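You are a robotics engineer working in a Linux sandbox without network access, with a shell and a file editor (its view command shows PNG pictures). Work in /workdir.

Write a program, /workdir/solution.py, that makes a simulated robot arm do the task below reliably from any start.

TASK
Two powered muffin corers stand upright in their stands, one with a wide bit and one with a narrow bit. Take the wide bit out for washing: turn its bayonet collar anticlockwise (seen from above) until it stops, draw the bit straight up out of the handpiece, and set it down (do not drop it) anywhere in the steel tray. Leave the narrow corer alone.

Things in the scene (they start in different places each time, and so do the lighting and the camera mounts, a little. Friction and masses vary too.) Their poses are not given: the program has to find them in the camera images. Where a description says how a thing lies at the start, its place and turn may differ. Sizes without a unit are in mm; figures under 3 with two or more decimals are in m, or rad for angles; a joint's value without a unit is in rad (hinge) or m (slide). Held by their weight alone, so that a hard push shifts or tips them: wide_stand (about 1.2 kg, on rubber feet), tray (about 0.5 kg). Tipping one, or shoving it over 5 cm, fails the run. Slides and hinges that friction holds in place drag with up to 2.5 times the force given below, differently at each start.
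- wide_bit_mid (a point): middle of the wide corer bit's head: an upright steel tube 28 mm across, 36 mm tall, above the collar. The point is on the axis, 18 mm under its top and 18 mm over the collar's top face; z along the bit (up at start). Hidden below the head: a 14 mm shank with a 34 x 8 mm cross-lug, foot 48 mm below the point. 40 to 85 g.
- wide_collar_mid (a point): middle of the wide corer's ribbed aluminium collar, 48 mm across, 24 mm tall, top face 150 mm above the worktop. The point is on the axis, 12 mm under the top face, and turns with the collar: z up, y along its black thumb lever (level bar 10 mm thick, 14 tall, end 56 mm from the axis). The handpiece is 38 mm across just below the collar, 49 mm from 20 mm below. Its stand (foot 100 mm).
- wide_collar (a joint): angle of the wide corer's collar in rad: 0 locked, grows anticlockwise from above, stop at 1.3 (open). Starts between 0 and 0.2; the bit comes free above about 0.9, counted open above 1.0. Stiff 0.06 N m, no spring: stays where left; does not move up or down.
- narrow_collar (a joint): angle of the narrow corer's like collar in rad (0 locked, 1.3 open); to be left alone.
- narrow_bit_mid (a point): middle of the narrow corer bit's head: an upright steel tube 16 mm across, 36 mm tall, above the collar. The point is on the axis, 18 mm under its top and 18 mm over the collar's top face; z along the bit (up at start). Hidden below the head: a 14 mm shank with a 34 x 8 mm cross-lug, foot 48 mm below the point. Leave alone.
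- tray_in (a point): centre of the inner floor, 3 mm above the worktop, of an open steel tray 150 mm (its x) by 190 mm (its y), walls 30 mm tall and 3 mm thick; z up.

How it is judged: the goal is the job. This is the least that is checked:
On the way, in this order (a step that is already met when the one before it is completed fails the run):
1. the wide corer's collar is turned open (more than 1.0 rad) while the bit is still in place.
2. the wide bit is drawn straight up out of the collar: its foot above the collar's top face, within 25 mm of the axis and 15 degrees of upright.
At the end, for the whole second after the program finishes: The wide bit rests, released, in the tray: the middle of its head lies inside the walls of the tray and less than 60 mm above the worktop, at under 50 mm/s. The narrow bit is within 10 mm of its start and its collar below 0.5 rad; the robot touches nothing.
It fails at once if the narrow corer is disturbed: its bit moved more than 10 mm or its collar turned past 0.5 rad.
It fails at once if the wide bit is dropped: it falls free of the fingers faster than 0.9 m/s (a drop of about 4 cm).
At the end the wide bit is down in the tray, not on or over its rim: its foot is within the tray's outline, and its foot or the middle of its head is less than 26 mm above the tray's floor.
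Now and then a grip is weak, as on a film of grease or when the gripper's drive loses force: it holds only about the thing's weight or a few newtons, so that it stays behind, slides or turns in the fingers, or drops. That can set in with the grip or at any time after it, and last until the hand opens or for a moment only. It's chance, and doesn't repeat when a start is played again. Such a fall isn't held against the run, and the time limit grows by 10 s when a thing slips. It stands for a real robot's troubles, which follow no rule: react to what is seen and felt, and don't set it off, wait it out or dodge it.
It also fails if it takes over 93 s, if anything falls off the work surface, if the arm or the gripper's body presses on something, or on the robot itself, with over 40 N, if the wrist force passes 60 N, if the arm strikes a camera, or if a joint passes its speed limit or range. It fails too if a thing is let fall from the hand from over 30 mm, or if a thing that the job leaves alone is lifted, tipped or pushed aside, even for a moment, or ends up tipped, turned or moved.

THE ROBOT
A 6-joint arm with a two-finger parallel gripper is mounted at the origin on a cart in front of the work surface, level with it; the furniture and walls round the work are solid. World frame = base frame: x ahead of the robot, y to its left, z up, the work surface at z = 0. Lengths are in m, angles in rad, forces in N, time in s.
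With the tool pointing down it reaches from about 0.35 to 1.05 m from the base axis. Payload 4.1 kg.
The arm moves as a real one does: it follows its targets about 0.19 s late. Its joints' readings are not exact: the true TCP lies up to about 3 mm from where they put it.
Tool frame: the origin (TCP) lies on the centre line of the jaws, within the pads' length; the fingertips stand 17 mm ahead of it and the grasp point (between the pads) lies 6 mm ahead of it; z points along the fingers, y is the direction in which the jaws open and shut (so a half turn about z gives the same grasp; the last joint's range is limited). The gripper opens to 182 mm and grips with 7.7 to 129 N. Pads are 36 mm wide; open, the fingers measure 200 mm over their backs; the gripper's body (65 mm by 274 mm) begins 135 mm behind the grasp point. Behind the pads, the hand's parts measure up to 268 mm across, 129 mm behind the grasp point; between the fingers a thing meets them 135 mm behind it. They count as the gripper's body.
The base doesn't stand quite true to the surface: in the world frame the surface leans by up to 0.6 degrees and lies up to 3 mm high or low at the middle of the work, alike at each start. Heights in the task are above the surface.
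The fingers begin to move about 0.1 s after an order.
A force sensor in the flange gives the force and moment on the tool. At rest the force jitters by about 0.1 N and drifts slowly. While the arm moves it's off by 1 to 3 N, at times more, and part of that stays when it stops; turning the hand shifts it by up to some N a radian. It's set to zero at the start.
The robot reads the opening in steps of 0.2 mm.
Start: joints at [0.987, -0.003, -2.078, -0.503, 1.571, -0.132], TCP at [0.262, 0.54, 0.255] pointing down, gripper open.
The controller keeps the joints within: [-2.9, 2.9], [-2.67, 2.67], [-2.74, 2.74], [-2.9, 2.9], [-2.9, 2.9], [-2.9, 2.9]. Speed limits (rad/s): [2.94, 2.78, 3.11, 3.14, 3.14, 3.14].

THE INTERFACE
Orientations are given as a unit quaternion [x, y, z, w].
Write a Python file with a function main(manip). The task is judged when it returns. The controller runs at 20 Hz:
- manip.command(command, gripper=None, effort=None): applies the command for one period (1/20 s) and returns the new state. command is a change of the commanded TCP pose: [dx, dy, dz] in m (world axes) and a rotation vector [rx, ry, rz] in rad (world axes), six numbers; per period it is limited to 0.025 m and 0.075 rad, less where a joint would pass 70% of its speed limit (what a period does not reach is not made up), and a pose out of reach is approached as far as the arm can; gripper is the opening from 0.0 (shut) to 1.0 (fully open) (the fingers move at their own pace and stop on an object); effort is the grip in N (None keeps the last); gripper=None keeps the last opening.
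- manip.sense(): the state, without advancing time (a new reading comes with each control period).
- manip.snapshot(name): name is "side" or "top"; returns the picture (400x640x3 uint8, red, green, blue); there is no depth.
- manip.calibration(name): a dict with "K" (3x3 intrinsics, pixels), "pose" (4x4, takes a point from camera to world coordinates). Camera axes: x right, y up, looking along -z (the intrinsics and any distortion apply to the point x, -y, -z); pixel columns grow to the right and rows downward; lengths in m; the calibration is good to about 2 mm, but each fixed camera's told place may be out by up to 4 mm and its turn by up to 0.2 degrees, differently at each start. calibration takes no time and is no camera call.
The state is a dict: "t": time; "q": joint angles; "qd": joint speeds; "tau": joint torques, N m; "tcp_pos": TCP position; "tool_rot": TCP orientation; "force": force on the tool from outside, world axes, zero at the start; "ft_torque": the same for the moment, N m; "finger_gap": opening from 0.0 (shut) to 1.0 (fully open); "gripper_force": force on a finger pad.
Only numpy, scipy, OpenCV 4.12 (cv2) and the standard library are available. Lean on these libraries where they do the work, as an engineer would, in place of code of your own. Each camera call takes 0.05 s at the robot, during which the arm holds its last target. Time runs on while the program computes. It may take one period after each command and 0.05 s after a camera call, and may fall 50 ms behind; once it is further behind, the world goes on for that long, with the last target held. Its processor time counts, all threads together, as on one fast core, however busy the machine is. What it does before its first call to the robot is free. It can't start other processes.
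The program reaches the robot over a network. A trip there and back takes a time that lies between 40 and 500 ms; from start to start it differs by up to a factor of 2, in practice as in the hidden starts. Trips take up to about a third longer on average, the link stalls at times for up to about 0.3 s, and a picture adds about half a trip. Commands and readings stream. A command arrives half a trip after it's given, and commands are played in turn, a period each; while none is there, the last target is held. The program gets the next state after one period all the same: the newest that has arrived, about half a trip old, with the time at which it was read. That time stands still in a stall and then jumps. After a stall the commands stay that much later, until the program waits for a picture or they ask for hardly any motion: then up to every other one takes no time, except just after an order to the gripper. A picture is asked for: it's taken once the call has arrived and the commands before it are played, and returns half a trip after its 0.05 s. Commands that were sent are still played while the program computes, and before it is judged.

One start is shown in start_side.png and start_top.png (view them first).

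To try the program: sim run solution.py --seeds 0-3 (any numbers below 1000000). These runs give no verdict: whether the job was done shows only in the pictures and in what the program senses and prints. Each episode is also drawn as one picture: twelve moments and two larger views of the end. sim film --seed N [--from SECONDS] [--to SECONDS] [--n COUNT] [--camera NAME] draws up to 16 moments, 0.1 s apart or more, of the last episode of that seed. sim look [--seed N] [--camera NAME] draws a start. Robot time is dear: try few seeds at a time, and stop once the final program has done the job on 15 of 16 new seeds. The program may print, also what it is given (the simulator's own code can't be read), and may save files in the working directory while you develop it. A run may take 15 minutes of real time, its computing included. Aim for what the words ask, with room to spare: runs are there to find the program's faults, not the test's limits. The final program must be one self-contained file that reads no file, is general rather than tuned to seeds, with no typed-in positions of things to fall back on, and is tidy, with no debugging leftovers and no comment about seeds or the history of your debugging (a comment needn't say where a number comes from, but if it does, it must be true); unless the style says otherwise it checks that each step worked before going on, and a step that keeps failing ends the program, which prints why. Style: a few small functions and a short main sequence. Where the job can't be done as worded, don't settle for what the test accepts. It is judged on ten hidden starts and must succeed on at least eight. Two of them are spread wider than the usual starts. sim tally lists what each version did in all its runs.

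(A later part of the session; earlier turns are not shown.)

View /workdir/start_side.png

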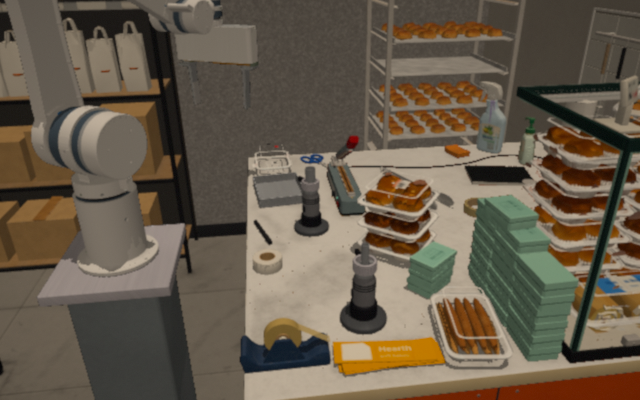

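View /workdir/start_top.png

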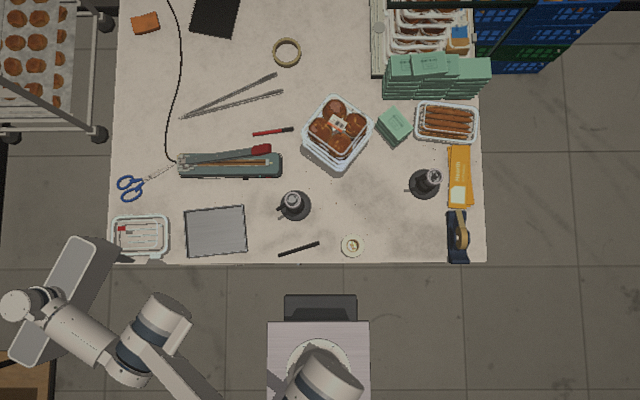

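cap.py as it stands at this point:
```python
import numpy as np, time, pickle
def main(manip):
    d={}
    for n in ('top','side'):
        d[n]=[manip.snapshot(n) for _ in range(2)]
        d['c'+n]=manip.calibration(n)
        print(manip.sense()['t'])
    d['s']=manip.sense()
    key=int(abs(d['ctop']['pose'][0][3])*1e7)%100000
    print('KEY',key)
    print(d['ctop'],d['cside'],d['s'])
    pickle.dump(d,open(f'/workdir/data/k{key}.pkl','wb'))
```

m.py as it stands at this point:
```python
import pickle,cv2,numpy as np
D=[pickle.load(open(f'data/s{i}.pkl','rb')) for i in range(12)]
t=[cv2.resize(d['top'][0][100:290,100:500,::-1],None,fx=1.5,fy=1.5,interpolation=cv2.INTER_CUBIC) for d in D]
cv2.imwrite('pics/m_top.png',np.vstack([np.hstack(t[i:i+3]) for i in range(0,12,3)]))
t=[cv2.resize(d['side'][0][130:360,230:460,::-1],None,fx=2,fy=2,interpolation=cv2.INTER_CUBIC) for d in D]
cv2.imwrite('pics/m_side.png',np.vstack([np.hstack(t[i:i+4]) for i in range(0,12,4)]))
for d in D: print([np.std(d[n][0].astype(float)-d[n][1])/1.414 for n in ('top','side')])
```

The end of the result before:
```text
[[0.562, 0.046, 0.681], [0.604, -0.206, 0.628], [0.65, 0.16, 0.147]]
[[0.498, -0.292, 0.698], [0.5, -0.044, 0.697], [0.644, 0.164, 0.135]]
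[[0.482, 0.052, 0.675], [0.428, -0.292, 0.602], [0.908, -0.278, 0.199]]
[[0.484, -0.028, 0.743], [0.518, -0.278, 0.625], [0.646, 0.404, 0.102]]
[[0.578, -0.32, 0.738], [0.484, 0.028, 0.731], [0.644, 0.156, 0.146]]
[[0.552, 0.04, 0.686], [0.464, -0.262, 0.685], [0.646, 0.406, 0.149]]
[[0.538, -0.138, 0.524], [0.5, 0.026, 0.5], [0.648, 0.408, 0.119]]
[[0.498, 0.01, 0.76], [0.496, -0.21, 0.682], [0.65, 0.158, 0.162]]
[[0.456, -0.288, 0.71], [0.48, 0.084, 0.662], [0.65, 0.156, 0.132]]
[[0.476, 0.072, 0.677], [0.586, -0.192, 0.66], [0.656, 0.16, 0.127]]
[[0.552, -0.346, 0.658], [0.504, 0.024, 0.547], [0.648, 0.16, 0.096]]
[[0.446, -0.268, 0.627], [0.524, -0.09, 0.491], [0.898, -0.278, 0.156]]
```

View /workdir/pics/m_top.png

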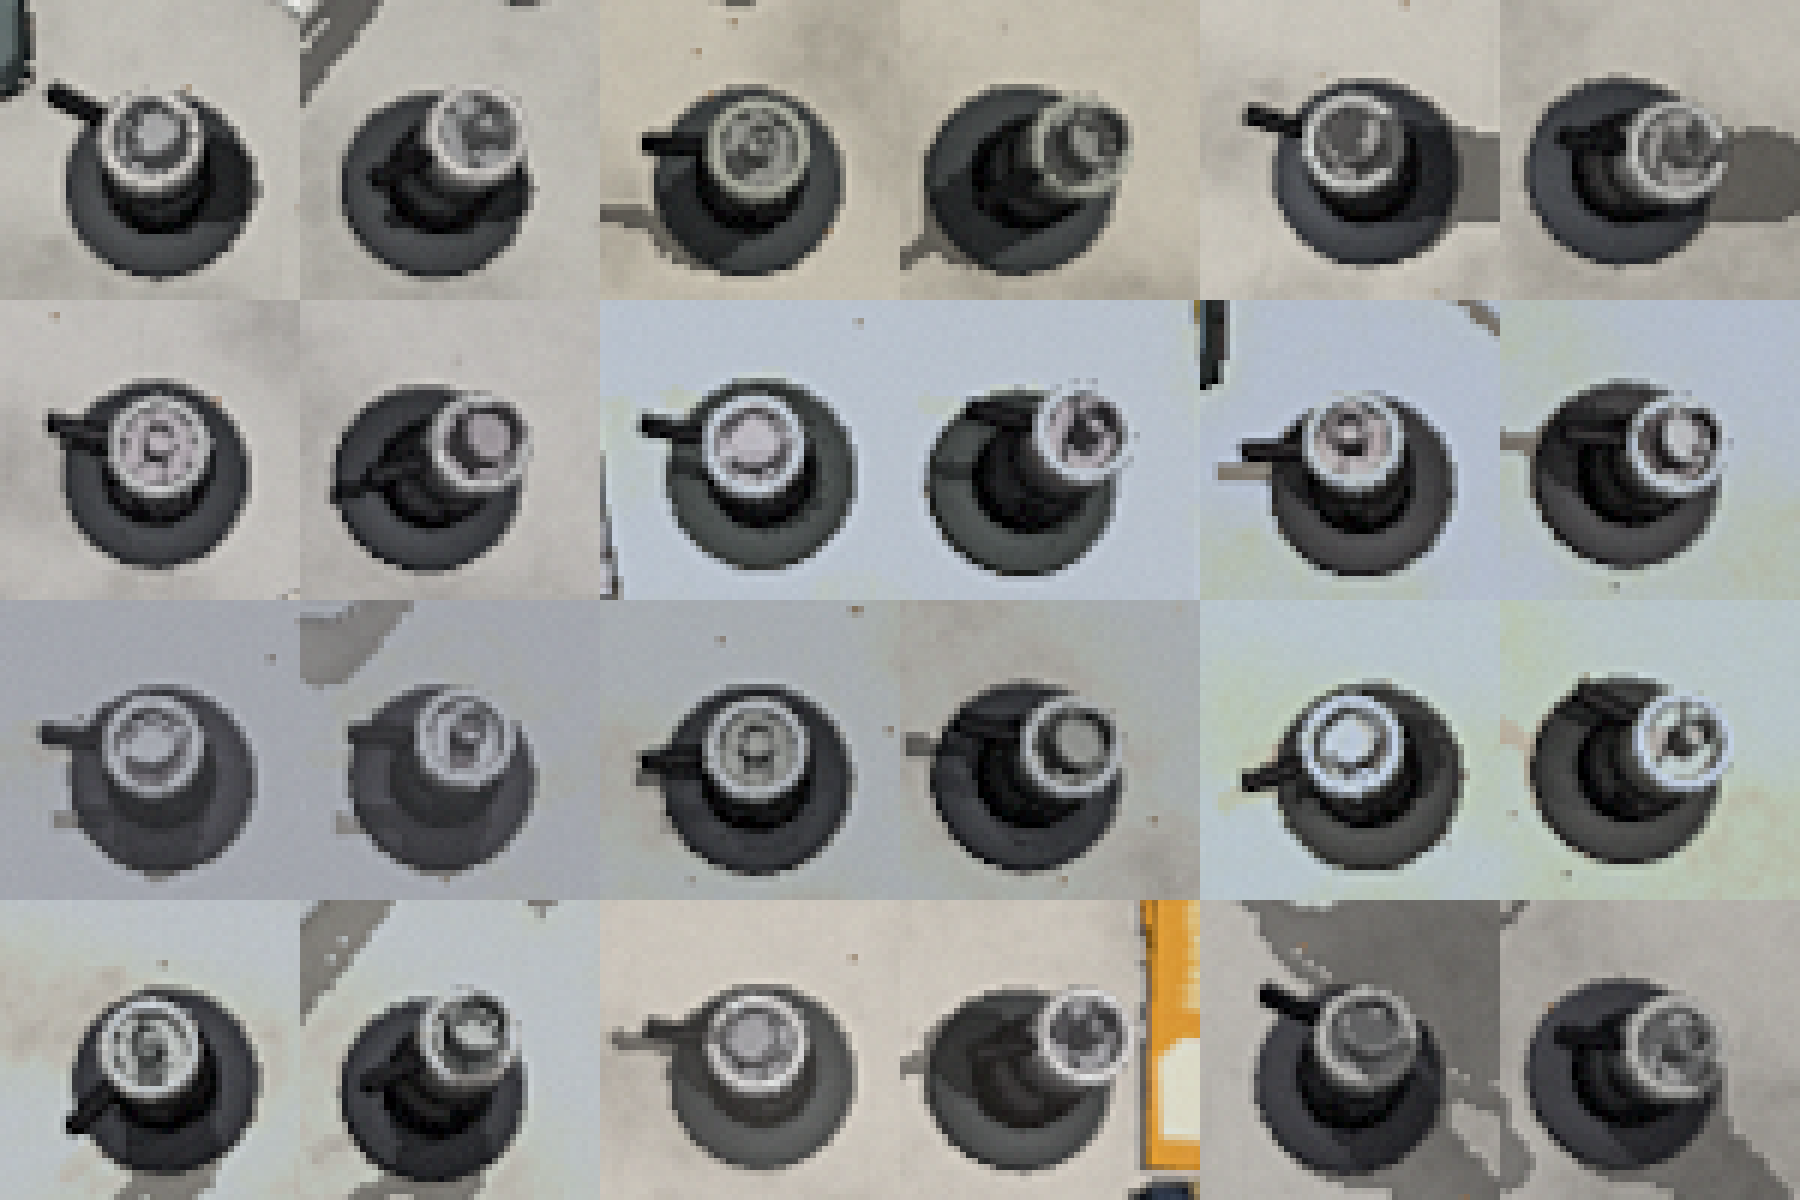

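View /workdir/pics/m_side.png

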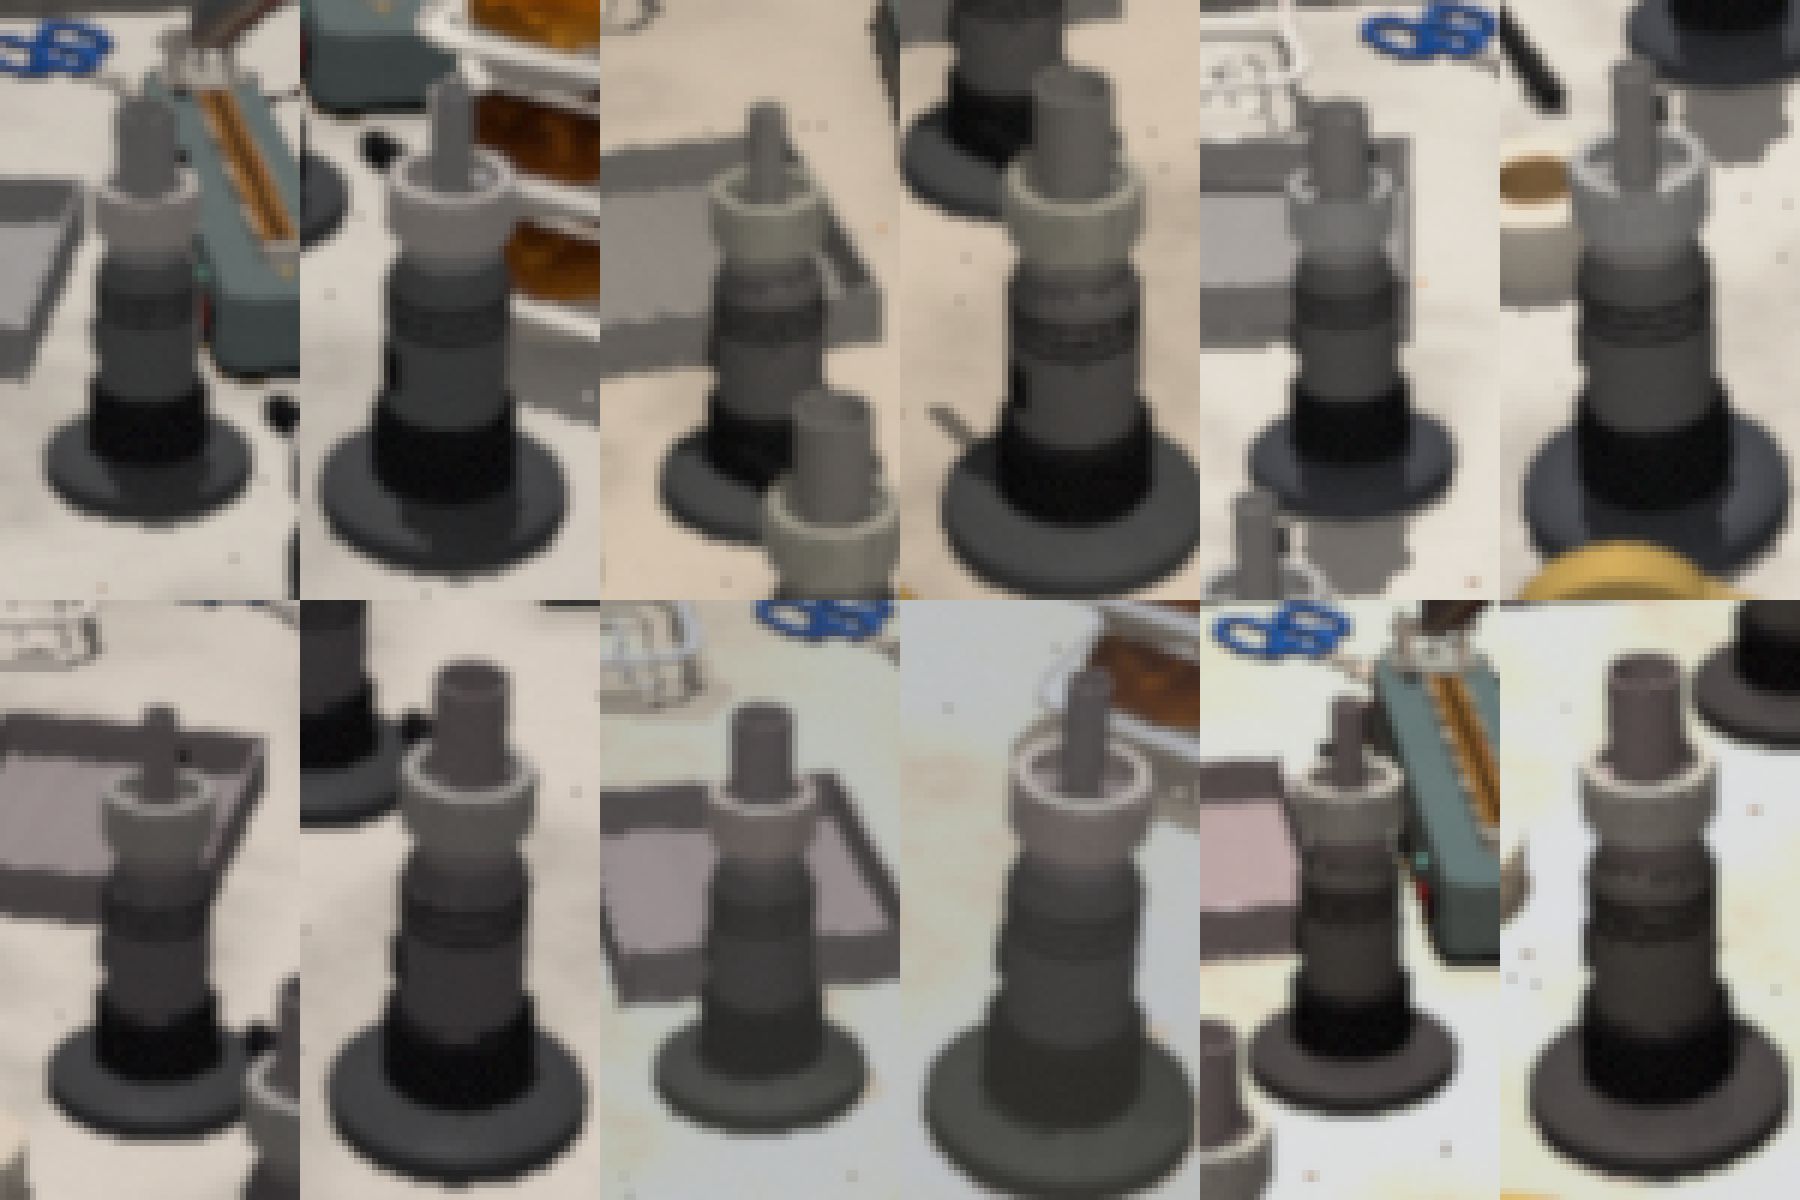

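```bash
cd /workdir; sed -i 's/range(2)/range(1)/; /print(d\[/d' cap.py; sim run cap.py --seeds 12-31 > cap.log;  i=12; for k in $(grep KEY cap.log | awk '{print $2}'); do mv data/k$k.pkl data/s$i.pkl; i=$((i+1)); done
cat > vis.py <<'E'
import cv2
import numpy as np
from scipy import ndimage
from scipy.spatial.transform import Rotation

# Sizes of the things, in m.
FOOT_R = 0.050
COLLAR_R, COLLAR_Z, COLLAR_TOP = 0.024, 0.138, 0.150
WIDE_R, NARROW_R, HEAD_Z = 0.014, 0.008, 0.168
HEAD_HALF, FOOT_TO_HEAD = 0.018, 0.048
TRAY_HALF, TRAY_FLOOR, TRAY_RIM = np.array([0.075, 0.095]), 0.003, 0.030
UP = np.array([0.0, 0.0, 1.0])


class Failure(Exception):
    """A step that could not be made to work."""


def heading(angle):
    """Level unit vector(s) at the given angle(s) from the world's x axis."""
    return np.stack([np.cos(angle), np.sin(angle), np.zeros_like(angle)], -1)


def at_height(point, z):
    return np.array([point[0], point[1], z])


def wrap(angle, period=2 * np.pi):
    return (angle + period / 2) % period - period / 2


# ---------------------------------------------------------------- vision

class View:
    """One picture, looked up by world points."""

    def __init__(self, manip, name):
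        self.image = manip.snapshot(name).astype(np.float32)
        calibration = manip.calibration(name)
        self.K, pose = np.array(calibration["K"]), np.array(calibration["pose"])
        self.axes, self.eye = pose[:3, :3] * [1, -1, -1], pose[:3, 3]

    def pixels(self, points):
        p = (points - self.eye) @ (self.axes @ self.K.T)
        return p[..., :2] / p[..., 2:]

    def colour(self, points, image=None):
        """Colours at a rows x columns x 3 array of world points."""
        return cv2.remap(self.image if image is None else image,
                         self.pixels(points).astype(np.float32), None,
                         cv2.INTER_LINEAR, borderMode=cv2.BORDER_REPLICATE)

    def shade(self, points):
        """Log brightness, in which contrasts hardly depend on the lighting."""
        return np.log(self.colour(points).max(-1) + 5)

    def across(self, point):
        """Level unit vector at right angles to the line of sight."""
        v = np.cross(point - self.eye, UP)
        return v / np.linalg.norm(v)


def level_grid(centre, half, step):
    offsets = np.arange(-round(half / step), round(half / step) + 1) * step
    return centre + np.stack(np.meshgrid(offsets, offsets, [0.0], indexing="ij"), -1)[:, :, 0]


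def reach_grid(z, step):
    """Level grid over all that the arm can reach in front of it, and the mask of that reach."""
    grid = level_grid(np.array([0.6, 0.0, z]), 0.7, step)
    distance = np.hypot(grid[..., 0], grid[..., 1])
    return grid, (distance > 0.3) & (distance < 1.0) & (grid[..., 0] > 0.25)


def peak(score):
    return np.unravel_index(np.argmax(score), score.shape)


def find_corers(top):
    """Axes of the two corers: dark discs of the foot's size, each with a bright collar above."""
    step = 0.003
    grid, reach = reach_grid(0.01, step)
    shade = top.shade(grid)
    rays = heading(np.arange(16) * np.pi / 8)[:, :2] / step
    contrasts = [np.roll(shade, np.rint(ray * (FOOT_R + 0.006)).astype(int), (0, 1))
                 - np.roll(shade, np.rint(ray * (FOOT_R - 0.008)).astype(int), (0, 1))
                 for ray in rays]
    score = cv2.GaussianBlur(np.sort(contrasts, 0)[2:8].mean(0), (0, 0), 1.3) * reach
    corers = []
    for _ in range(2):
        best = peak(score)
        if score[best] < 0.22:
            raise Failure("the top picture does not show two corer stands")
        corers.append(refine_axis(top, grid[best]))
        score[np.linalg.norm(grid - grid[best], axis=-1) < 1.8 * FOOT_R] = 0
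    return corers


def refine_axis(top, guess):
    """Fits the outlines of the foot and of the collar's top face."""
    centres = level_grid(at_height(guess, 0), 0.008, 0.0005).reshape(-1, 1, 3)
    rays = heading(np.arange(48) * np.pi / 24)

    def edge(radius, z):
        outer, inner = (top.shade(centres + z * UP + (radius + d) * rays) for d in (0.002, -0.002))
        return np.clip(outer - inner, -0.8, 0.8).mean(1)

    return centres[np.argmax(edge(FOOT_R, 0.006) - edge(COLLAR_R, COLLAR_TOP)), 0]


def side_edges(side, axis, heights, offsets):
    """Strength of the upright edges at the given sideways offsets from an axis."""
    across = side.across(axis)
    points = axis + heights[:, None, None] * UP + offsets[:, None] * across
    change = np.log((side.colour(points + 0.0015 * across) + 5)
                    / (side.colour(points - 0.0015 * across) + 5))
    return np.sqrt(np.linalg.norm(change, axis=-1)).mean(0)


def axis_from_side(side, axis):
    """The axis, moved sideways to the middle of the corer's outline in the side picture."""
    shifts = np.arange(-0.014, 0.0141, 0.0005)
    heights = np.r_[np.arange(0.056, 0.105, 0.004), np.arange(0.128, 0.149, 0.002)]
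    left, right = (side_edges(side, axis, heights, shifts + r) for r in (-COLLAR_R, COLLAR_R))
    return axis + shifts[np.argmax(left * right)] * side.across(axis)


def wideness(side, axis):
    """Positive if the bit's outline fits the wide head better than the narrow one."""
    edges = side_edges(side, axis, np.arange(0.152, 0.181, 0.002),
                       np.array([-WIDE_R, WIDE_R, -NARROW_R, NARROW_R]))
    return edges @ [1, 1, -1, -1]


def hidden(view, axis, points):
    """Which of the points lie behind the collar or the wide bit's head."""
    sight = view.eye - points
    covered = np.zeros(points.shape[:-1], bool)
    for z in np.arange(COLLAR_Z, HEAD_Z + HEAD_HALF + 0.003, 0.002):
        crossing = points + sight * ((z - points[..., 2]) / sight[..., 2])[..., None]
        radius = (COLLAR_R if z < COLLAR_TOP + 0.001 else WIDE_R) + 0.002
        covered |= np.linalg.norm((crossing - axis)[..., :2], axis=-1) < radius
    return covered


def lever_evidence(view, axis, angles):
    """For each angle, how well a black bar with lighter flanks fits there."""
    along = heading(angles)[:, None]
    bar = axis + (COLLAR_Z + 0.002) * UP + np.arange(0.031, 0.0531, 0.002)[:, None] * along
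    flank = np.cross(along, view.eye - bar)
    flank *= 0.011 / np.linalg.norm(flank, axis=-1, keepdims=True)
    black = np.percentile(view.shade(level_grid(axis + 0.03 * UP, FOOT_R, 0.002)), 4)
    shade = view.shade(bar)
    contrast = np.minimum(view.shade(bar + flank), view.shade(bar - flank)) - shade
    fit = np.clip(contrast, 0, 0.4) - np.clip(shade - black - 0.45, 0, 0.8)
    return np.where(hidden(view, axis, bar), 0, fit).mean(1)


def find_lever(top, side, axis):
    """Direction of the collar's thumb lever."""
    angles = np.radians(np.arange(0.0, 360.0, 2.0))
    score = (lever_evidence(top, axis, angles)
             + lever_evidence(side, axis_from_side(side, axis), angles))
    return angles[np.argmax(ndimage.gaussian_filter1d(score, 1.5, mode="wrap"))]


def find_tray(top):
    """Centre and turn of the rectangle of the tray's size that has an edge along every side."""
    step = 0.004
    grid, reach = reach_grid(TRAY_RIM, step)
    shade = top.shade(grid)
    middle = (len(shade) - 1) / 2
    half = np.rint(TRAY_HALF / step).astype(int)
    found = []
    for degrees in range(0, 180, 3):
        turn = cv2.getRotationMatrix2D((middle, middle), -degrees, 1)
        turned = cv2.warpAffine(shade, turn, shade.shape)
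        sides, busy = [], 0
        for k in (0, 1):
            edge = np.minimum(np.abs(np.gradient(turned, axis=k)), 0.12)
            busy += cv2.blur(edge, tuple(int(n) for n in 2 * half[::-1] - 15))
            line = ndimage.uniform_filter1d(ndimage.maximum_filter1d(edge, 3, axis=k),
                                            2 * half[1 - k] - 1, axis=1 - k)
            sides += [np.roll(line, half[k], k), np.roll(line, -half[k], k)]
        score = (np.min(sides, 0) + np.mean(sides, 0)) / 2 - busy
        score = cv2.warpAffine(score, turn, shade.shape, flags=cv2.WARP_INVERSE_MAP | cv2.INTER_LINEAR)
        score = cv2.GaussianBlur(score, (0, 0), 1) * reach
        found.append((score.max(), degrees, peak(score)))
    score, degrees, best = max(found)
    return at_height(grid[best], 0), np.radians(degrees), score, max(f[0] for f in found if abs(wrap(f[1]-degrees,90))>20)
E
cat > tv.py <<'E'
import pickle,time,glob,sys
from vis import *
class M:
    def __init__(s,d): s.d=d
    def snapshot(s,n): return s.d[n][0]
    def calibration(s,n): return s.d['c'+n]
T=[];R=[]
for i in range(32):
    m=M(pickle.load(open(f'data/s{i}.pkl','rb'))); t0=time.process_time()
    top,side=View(m,'top'),View(m,'side')
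    cs=find_corers(top); ss=[axis_from_side(side,c) for c in cs]; w=[wideness(side,s) for s in ss]
    k=int(np.argmax(w)); c=cs[k]; a=find_lever(top,side,c); tr=find_tray(top)
    an=np.radians(np.arange(0,360,2.)); e1=lever_evidence(top,c,an); e2=lever_evidence(side,ss[k],an); e=ndimage.gaussian_filter1d(e1+e2,1.5,mode='wrap')
    print(i,c[:2].round(3),'shift',[round(1e3*(s-c)[0],1).item() for s,c in zip(ss,cs)],'w %.2f %.2f'%(w[k],w[1-k]),'lever %d top %d  %.2f alt %.2f'%(np.degrees(a),e1.argmax()*2,e.max(),e[abs(wrap(an-a))>.5].max()),tr[0][:2].round(3),np.round(tr[1:],3),'%.2f'%(time.process_time()-t0))
    row=[]
    for v,ax,z in((top,c,.12),(side,ss[k],.15),(side,ss[1-k],.15)):
        u0=v.pixels(ax+z*UP).astype(int)-[22,22]
        im=v.image[u0[1]:u0[1]+44,u0[0]:u0[0]+44,::-1]; im=(255*(im/255)**.6).astype(np.uint8)
        im=cv2.resize(im,None,fx=4,fy=4,interpolation=cv2.INTER_CUBIC)
        if len(row)<2: cv2.circle(im,tuple(((v.pixels(ax+.14*UP+.058*heading(a))-u0+.5)*4).astype(int).tolist()),2,(0,0,255),-1)
        row.append(im)
    cv2.putText(row[0],str(i),(2,14),0,.5,(255,0,0),2); T.append(np.hstack(row))
    im=top.image[...,::-1].astype(np.uint8).copy()
    P=[tr[0]+.03*UP+sx*.075*heading(tr[1])+sy*.095*heading(tr[1]+np.pi/2) for sx,sy in((1,1),(1,-1),(-1,-1),(-1,1))]
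    for p in top.pixels(np.array(P)): cv2.circle(im,tuple(np.rint(p).astype(int).tolist()),2,(0,0,255),-1)
    R.append(im[140:280,100:480])
cv2.imwrite('pics/m_top.png',np.vstack([np.hstack(T[i:i+4]) for i in range(0,32,4)]))
cv2.imwrite('pics/m_side.png',np.vstack([np.hstack(R[i:i+4]) for i in range(0,32,4)]))
E
python3 tv.py
```

View /workdir/pics/m_top.png

View /workdir/pics/m_side.png

```text
0 [0.562 0.046] shift [-3.0, -2.9] w 0.99 -0.69 lever 66 top 64  0.25 alt -0.74 [0.472 0.264] [2.88  0.1   0.055] 0.65
1 [ 0.498 -0.294] shift [6.0, 6.0] w 1.14 -0.53 lever 118 top 118  0.14 alt -0.13 [0.476 0.164] [0.157 0.105 0.058] 0.49
2 [0.482 0.052] shift [-4.5, -3.0] w 0.49 -0.68 lever 74 top 72  0.25 alt -0.85 [0.46  0.292] [3.037 0.103 0.069] 0.58
3 [ 0.519 -0.28 ] shift [1.5, 0.5] w 1.26 -0.42 lever 96 top 114  -0.02 alt -0.22 [0.468 0.224] [2.827 0.102 0.052] 0.60
4 [0.484 0.027] shift [2.0, 4.9] w 1.24 -0.71 lever 78 top 76  0.28 alt -0.20 [0.484 0.204] [0.105 0.104 0.059] 0.54
5 [ 0.464 -0.264] shift [-3.5, -1.5] w 1.20 -0.37 lever 92 top 90  0.07 alt -0.51 [0.476 0.248] [0.052 0.108 0.061] 0.56
6 [0.5   0.027] shift [1.0, 1.5] w 1.03 -0.49 lever 86 top 82  0.33 alt -0.57 [0.432 0.304] [0.052 0.11  0.064] 0.56
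7 [ 0.495 -0.21 ] shift [-5.5, -5.5] w 1.03 -0.62 lever 82 top 82  -0.03 alt -0.15 [0.452 0.332] [2.985 0.105 0.061] 0.57
8 [0.48  0.084] shift [2.5, 2.5] w 0.80 -0.87 lever 110 top 106  0.27 alt -0.50 [0.436 0.292] [0.262 0.109 0.061] 0.52
9 [ 0.586 -0.192] shift [-9.5, -8.4] w 0.89 -0.20 lever 119 top 120  0.18 alt -0.69 [0.44  0.336] [2.985 0.109 0.064] 0.60
10 [0.504 0.024] shift [-2.0, -3.0] w 0.56 -0.58 lever 82 top 78  0.27 alt 0.03 [0.456 0.304] [2.985 0.1   0.052] 0.56
11 [ 0.526 -0.091] shift [6.0, 5.0] w 0.37 -0.58 lever 66 top 64  0.29 alt -0.47 [0.46  0.216] [0.262 0.094 0.072] 0.57
12 [ 0.583 -0.282] shift [-3.4, -5.0] w 1.32 -0.57 lever 88 top 148  -0.15 alt -0.62 [0.492 0.276] [0.105 0.105 0.06 ] 0.59
13 [ 0.526 -0.177] shift [-4.0, -5.0] w 0.99 -0.37 lever 90 top 90  0.11 alt -0.24 [0.448 0.26 ] [2.985 0.09  0.052] 0.56
14 [ 0.612 -0.313] shift [1.0, -0.5] w 1.14 -0.74 lever 128 top 104  0.06 alt 0.02 [0.492 0.328] [3.089 0.105 0.065] 0.60
15 [0.494 0.069] shift [-0.5, 0.0] w 1.12 -0.25 lever 74 top 70  0.34 alt -0.23 [0.472 0.268] [3.037 0.099 0.049] 0.63
16 [ 0.584 -0.302] shift [1.0, 2.0] w 1.12 -0.12 lever 88 top 90  -0.00 alt -0.65 [0.456 0.184] [0.262 0.107 0.056] 0.61
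17 [ 0.516 -0.077] shift [1.5, 0.5] w 1.24 -1.28 lever 88 top 92  0.25 alt -0.44 [0.428 0.288] [2.932 0.108 0.059] 0.60
18 [ 0.528 -0.218] shift [-3.5, -3.0] w 1.05 -0.52 lever 80 top 80  0.27 alt 0.17 [0.44  0.272] [2.88  0.105 0.057] 0.62
19 [ 0.528 -0.207] shift [-2.5, -1.5] w 0.80 -0.56 lever 119 top 64  0.20 alt 0.11 [0.464 0.316] [2.88  0.103 0.059] 0.66
20 [ 0.492 -0.329] shift [1.0, 1.0] w 0.36 -0.48 lever 72 top 150  0.02 alt -0.07 [0.436 0.248] [3.089 0.095 0.066] 0.63
21 [0.566 0.016] shift [-6.4, -6.4] w 0.87 -0.80 lever 74 top 74  0.34 alt -0.38 [0.476 0.224] [3.089 0.108 0.056] 0.57
22 [ 0.588 -0.197] shift [-1.5, -1.0] w 0.61 -0.38 lever 106 top 108  -0.06 alt -0.70 [0.492 0.264] [3.089 0.102 0.059] 0.61
23 [0.589 0.016] shift [-5.4, -3.9] w 0.56 -0.12 lever 76 top 74  0.30 alt -0.85 [0.472 0.236] [2.827 0.09  0.058] 0.58
24 [ 0.567 -0.328] shift [4.4, 2.5] w 0.67 -1.35 lever 100 top 102  -0.24 alt -0.71 [0.42  0.276] [0.105 0.112 0.068] 0.59
25 [ 0.498 -0.124] shift [2.0, 2.0] w 0.33 0.03 lever 88 top 88  0.08 alt -0.18 [0.444 0.24 ] [3.089 0.074 0.056] 0.60
26 [ 0.534 -0.006] shift [1.5, 2.0] w 1.00 -0.80 lever 114 top 110  0.28 alt -0.59 [0.476 0.228] [2.985 0.105 0.061] 0.61
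27 [ 0.438 -0.234] shift [0.0, -2.5] w 0.87 -0.14 lever 92 top 96  0.05 alt -0.63 [0.452 0.336] [0.105 0.108 0.057] 0.56
28 [0.54  0.006] shift [0.0, -0.5] w 0.61 -0.78 lever 68 top 70  0.25 alt -0.72 [0.476 0.288] [2.932 0.109 0.059] 0.57
29 [0.488 0.05 ] shift [2.5, 1.5] w 0.89 -0.72 lever 82 top 80  0.33 alt -0.59 [0.468 0.256] [0.262 0.105 0.06 ] 0.56
30 [ 0.474 -0.038] shift [4.5, 4.0] w 0.20 -0.15 lever 100 top 100  0.14 alt -0.48 [0.464 0.316] [2.932 0.106 0.06 ] 0.58
31 [ 0.577 -0.19 ] shift [-7.8, -8.9] w 0.67 -0.67 lever 130 top 166  -0.42 alt -0.43 [0.488 0.156] [0.209 0.11  0.073] 0.64
```

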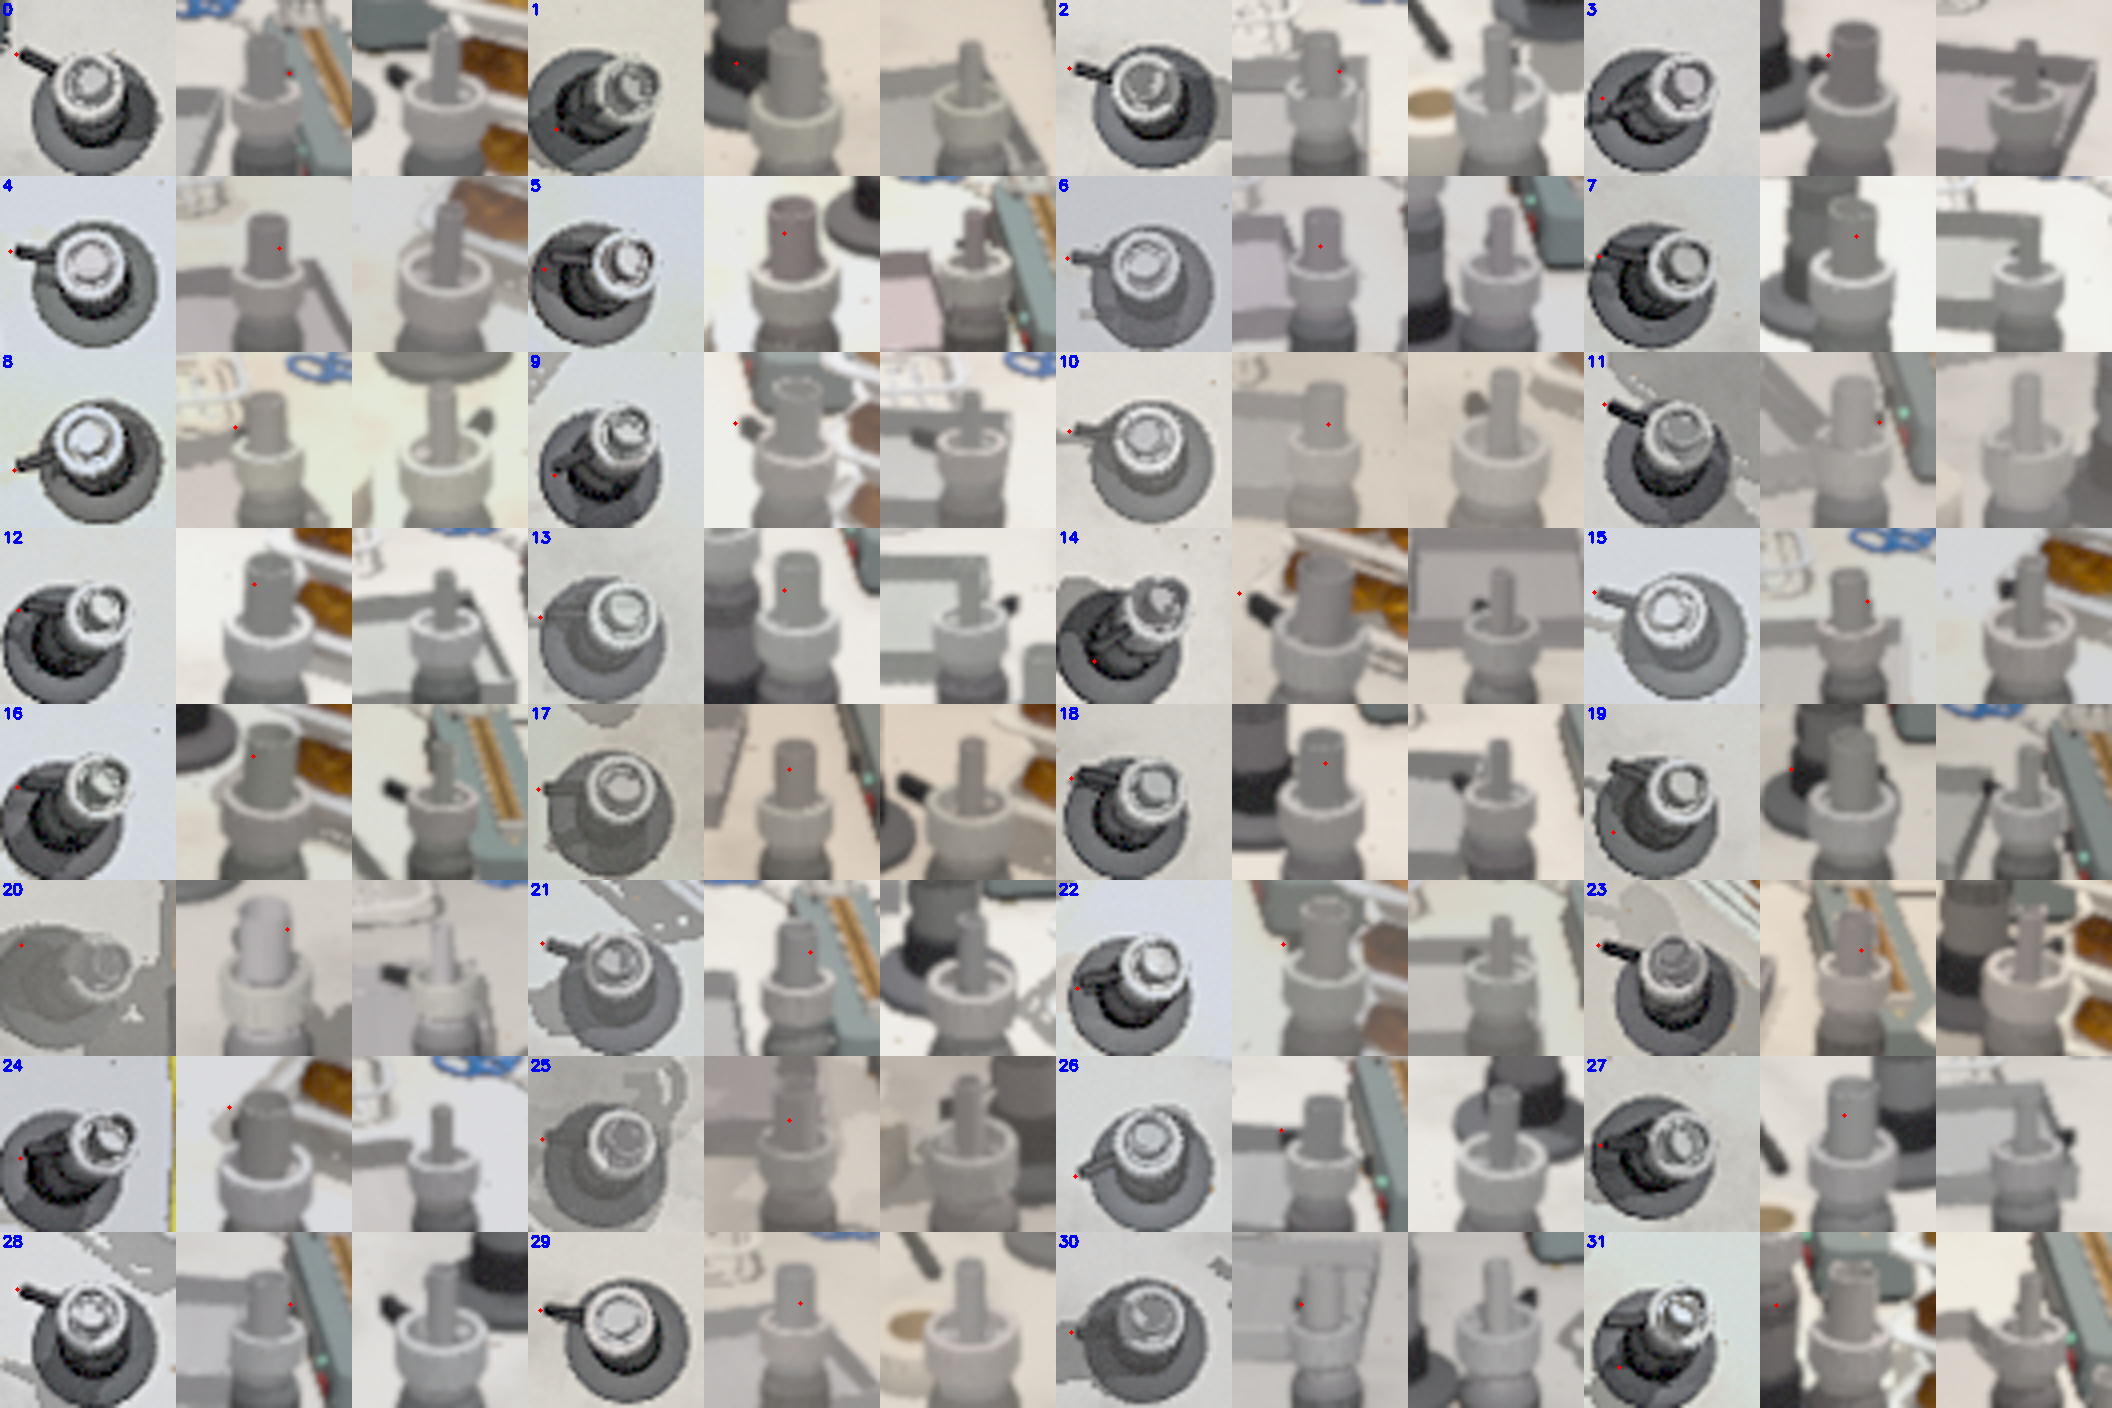

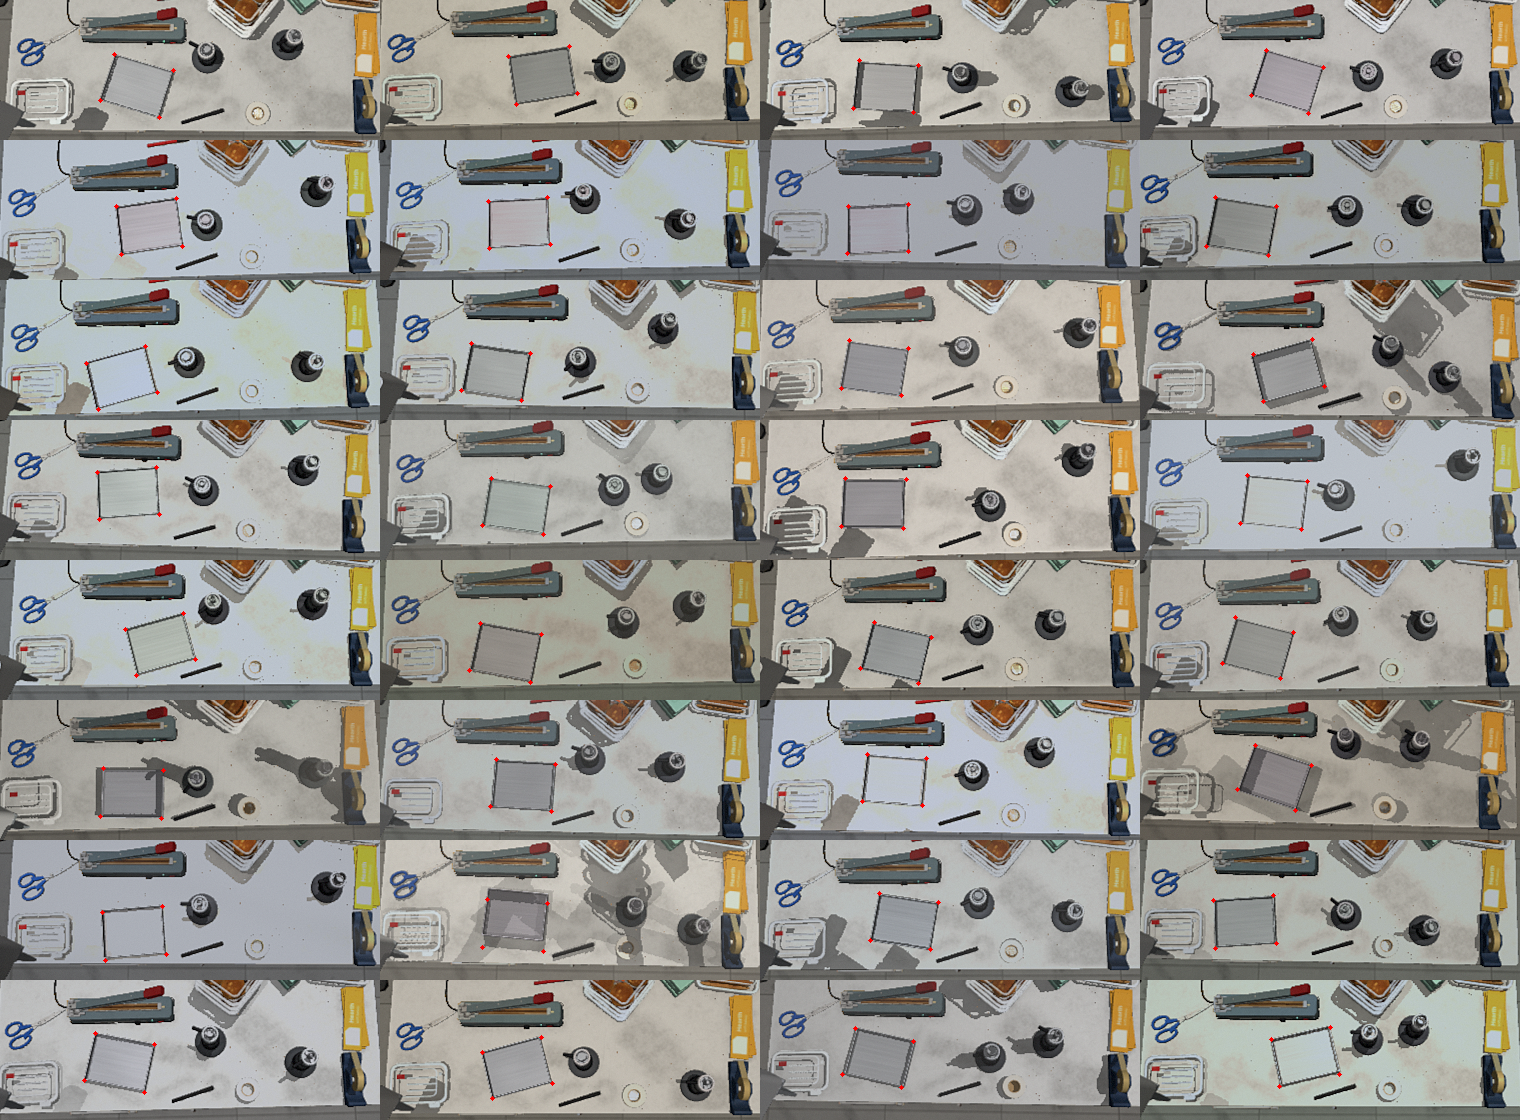

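```bash
cd /workdir; python3 - <<'E'
import re
s=open('vis.py').read()
a=s.index('def lever_evidence'); b=s.index('def find_tray')
s=s[:a]+'''def lever_points(axis, angles):
    return axis + (COLLAR_Z + 0.003) * UP + np.arange(0.030, 0.0541, 0.002)[:, None] * heading(angles)[:, None]


def too_bright(view, axis, angles):
    """For each angle, the share of a lever there that would be in sight yet is not dark."""
    bar = lever_points(axis, angles)
    black, white = np.percentile(view.shade(level_grid(axis + 0.03 * UP, 0.08, 0.002)), [2, 90])
    brightness = (view.shade(bar) - black) / (white - black)
    return (np.clip((brightness - 0.45) / 0.3, 0, 1) * ~hidden(view, axis, bar)).mean(1)


def bar_outline(view, axis, angles):
    """For each angle, how clearly the picture darkens into a bar there from both flanks."""
    bar, flank = lever_points(axis, angles), heading(angles + np.pi / 2)[:, None]
    steps = [np.tanh((view.shade(bar + s * 0.0095 * flank) - view.shade(bar + s * 0.0035 * flank)) / 0.15).mean(1)
             for s in (-1, 1)]
    return (np.min(steps, 0) + np.mean(steps, 0)) / 2


def lever_score(top, side, axis, angles):
    score = (bar_outline(top, axis, angles) - too_bright(top, axis, angles)
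             - 0.5 * too_bright(side, axis_from_side(side, axis), angles))
    return ndimage.gaussian_filter1d(score, 1, mode="wrap")


def find_lever(top, side, axis):
    """Direction of the collar's thumb lever."""
    angles = np.radians(np.arange(0.0, 360.0, 2.0))
    return angles[np.argmax(lever_score(top, side, axis, angles))]


'''+s[b:]
s=s.replace("else WIDE_R) + 0.002","else WIDE_R) + 0.003")
open('vis.py','w').write(s)
E
cat > tl.py <<'E'
import pickle
from vis import *
class M:
    def __init__(s,d): s.d=d
    def snapshot(s,n): return s.d[n][0]
    def calibration(s,n): return s.d['c'+n]
T=[]
for i in range(32):
    m=M(pickle.load(open(f'data/s{i}.pkl','rb')))
    top,side=View(m,'top'),View(m,'side')
    o=[]
    for c in sorted(find_corers(top),key=lambda c:-c[1]):
        an=np.radians(np.arange(0,360,2.)); e=lever_score(top,side,c,an); a=an[e.argmax()]
        e2=np.where(abs(wrap(an-a))>.45,e,-9)
        o.append('%3d %.2f alt %3d %.2f'%(np.degrees(a),e.max(),e2.argmax()*2,e2.max()))
    print(i,' | '.join(o))
    g=top.shade(level_grid(c+.141*UP,.075,.0006))[::-1,::-1]; lo,hi=np.percentile(g,[.5,50]); hi=min(hi,lo+1.6)
    im=cv2.cvtColor(np.clip((g-lo)/(hi-lo)*255,0,255).astype(np.uint8),cv2.COLOR_GRAY2BGR)
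    cv2.circle(im,(int(125-100*np.sin(a)),int(125-100*np.cos(a))),3,(0,0,255),-1); cv2.putText(im,str(i),(2,14),0,.5,(255,0,0),2); T.append(im)
cv2.imwrite('pics/m_top.png',np.vstack([np.hstack(T[i:i+8]) for i in range(0,32,8)]))
E
python3 tl.py
```

View /workdir/pics/m_top.png

```text
0  64 0.96 alt 226 -0.18 | 114 0.60 alt 172 -0.08
1  84 0.93 alt 130 -0.07 | 106 0.07 alt 132 0.03
2  72 0.92 alt 236 -0.22 |  80 0.65 alt 108 -0.22
3  80 0.74 alt 130 -0.23 |  90 0.19 alt 120 0.13
4  78 0.93 alt 168 -0.04 |  76 0.82 alt 102 -0.03
5  96 0.89 alt 138 -0.05 |  70 0.45 alt  96 0.19
6  84 0.97 alt 142 -0.34 |  88 0.80 alt 188 -0.09
7  98 0.94 alt 230 -0.10 |  78 0.54 alt 112 0.10
8 108 0.93 alt 252 0.05 |  72 0.54 alt 104 -0.06
9 136 0.95 alt 210 -0.06 | 116 0.33 alt 180 -0.25
10  80 0.90 alt 152 -0.03 |  84 0.35 alt 110 -0.13
11  66 0.94 alt 192 -0.16 |  84 0.81 alt 120 -0.23
12  68 0.93 alt  94 -0.04 |  84 0.53 alt 148 -0.16
13  54 0.83 alt 102 -0.07 |  88 0.39 alt 142 0.17
14 104 0.78 alt  76 -0.05 |  86 0.09 alt 122 -0.05
15  74 0.95 alt 102 -0.21 |  96 0.18 alt 156 -0.25
16 132 0.66 alt 200 -0.31 |  86 0.65 alt 112 -0.02
17  88 0.86 alt 134 0.02 | 174 0.07 alt  78 0.02
18 119 0.71 alt 194 -0.20 |  76 0.73 alt 146 0.30
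19 118 0.84 alt 196 -0.17 |  68 0.64 alt 122 0.20
20 136 0.84 alt  98 -0.03 |  70 0.21 alt  98 0.05
21  74 0.97 alt 110 -0.21 |  90 0.50 alt 126 0.10
22 108 0.89 alt 246 -0.08 | 104 0.51 alt 170 -0.48
23  76 0.96 alt 222 -0.26 |  62 0.94 alt  96 0.26
24  90 0.97 alt 178 -0.16 |  96 0.28 alt 158 -0.30
25  84 0.51 alt 128 -0.18 | 100 0.34 alt  70 -0.01
26 114 0.91 alt 142 -0.14 |  74 0.52 alt 102 0.09
27  52 0.92 alt 150 -0.12 |  92 0.24 alt 134 -0.16
28  68 0.97 alt 134 -0.13 | 104 0.26 alt 134 0.01
29  82 0.96 alt 166 -0.11 |  74 0.34 alt 102 0.19
30 102 0.76 alt 140 -0.14 |  59 0.92 alt  96 0.20
31  90 0.93 alt 174 0.16 |  96 0.49 alt 168 0.24
```

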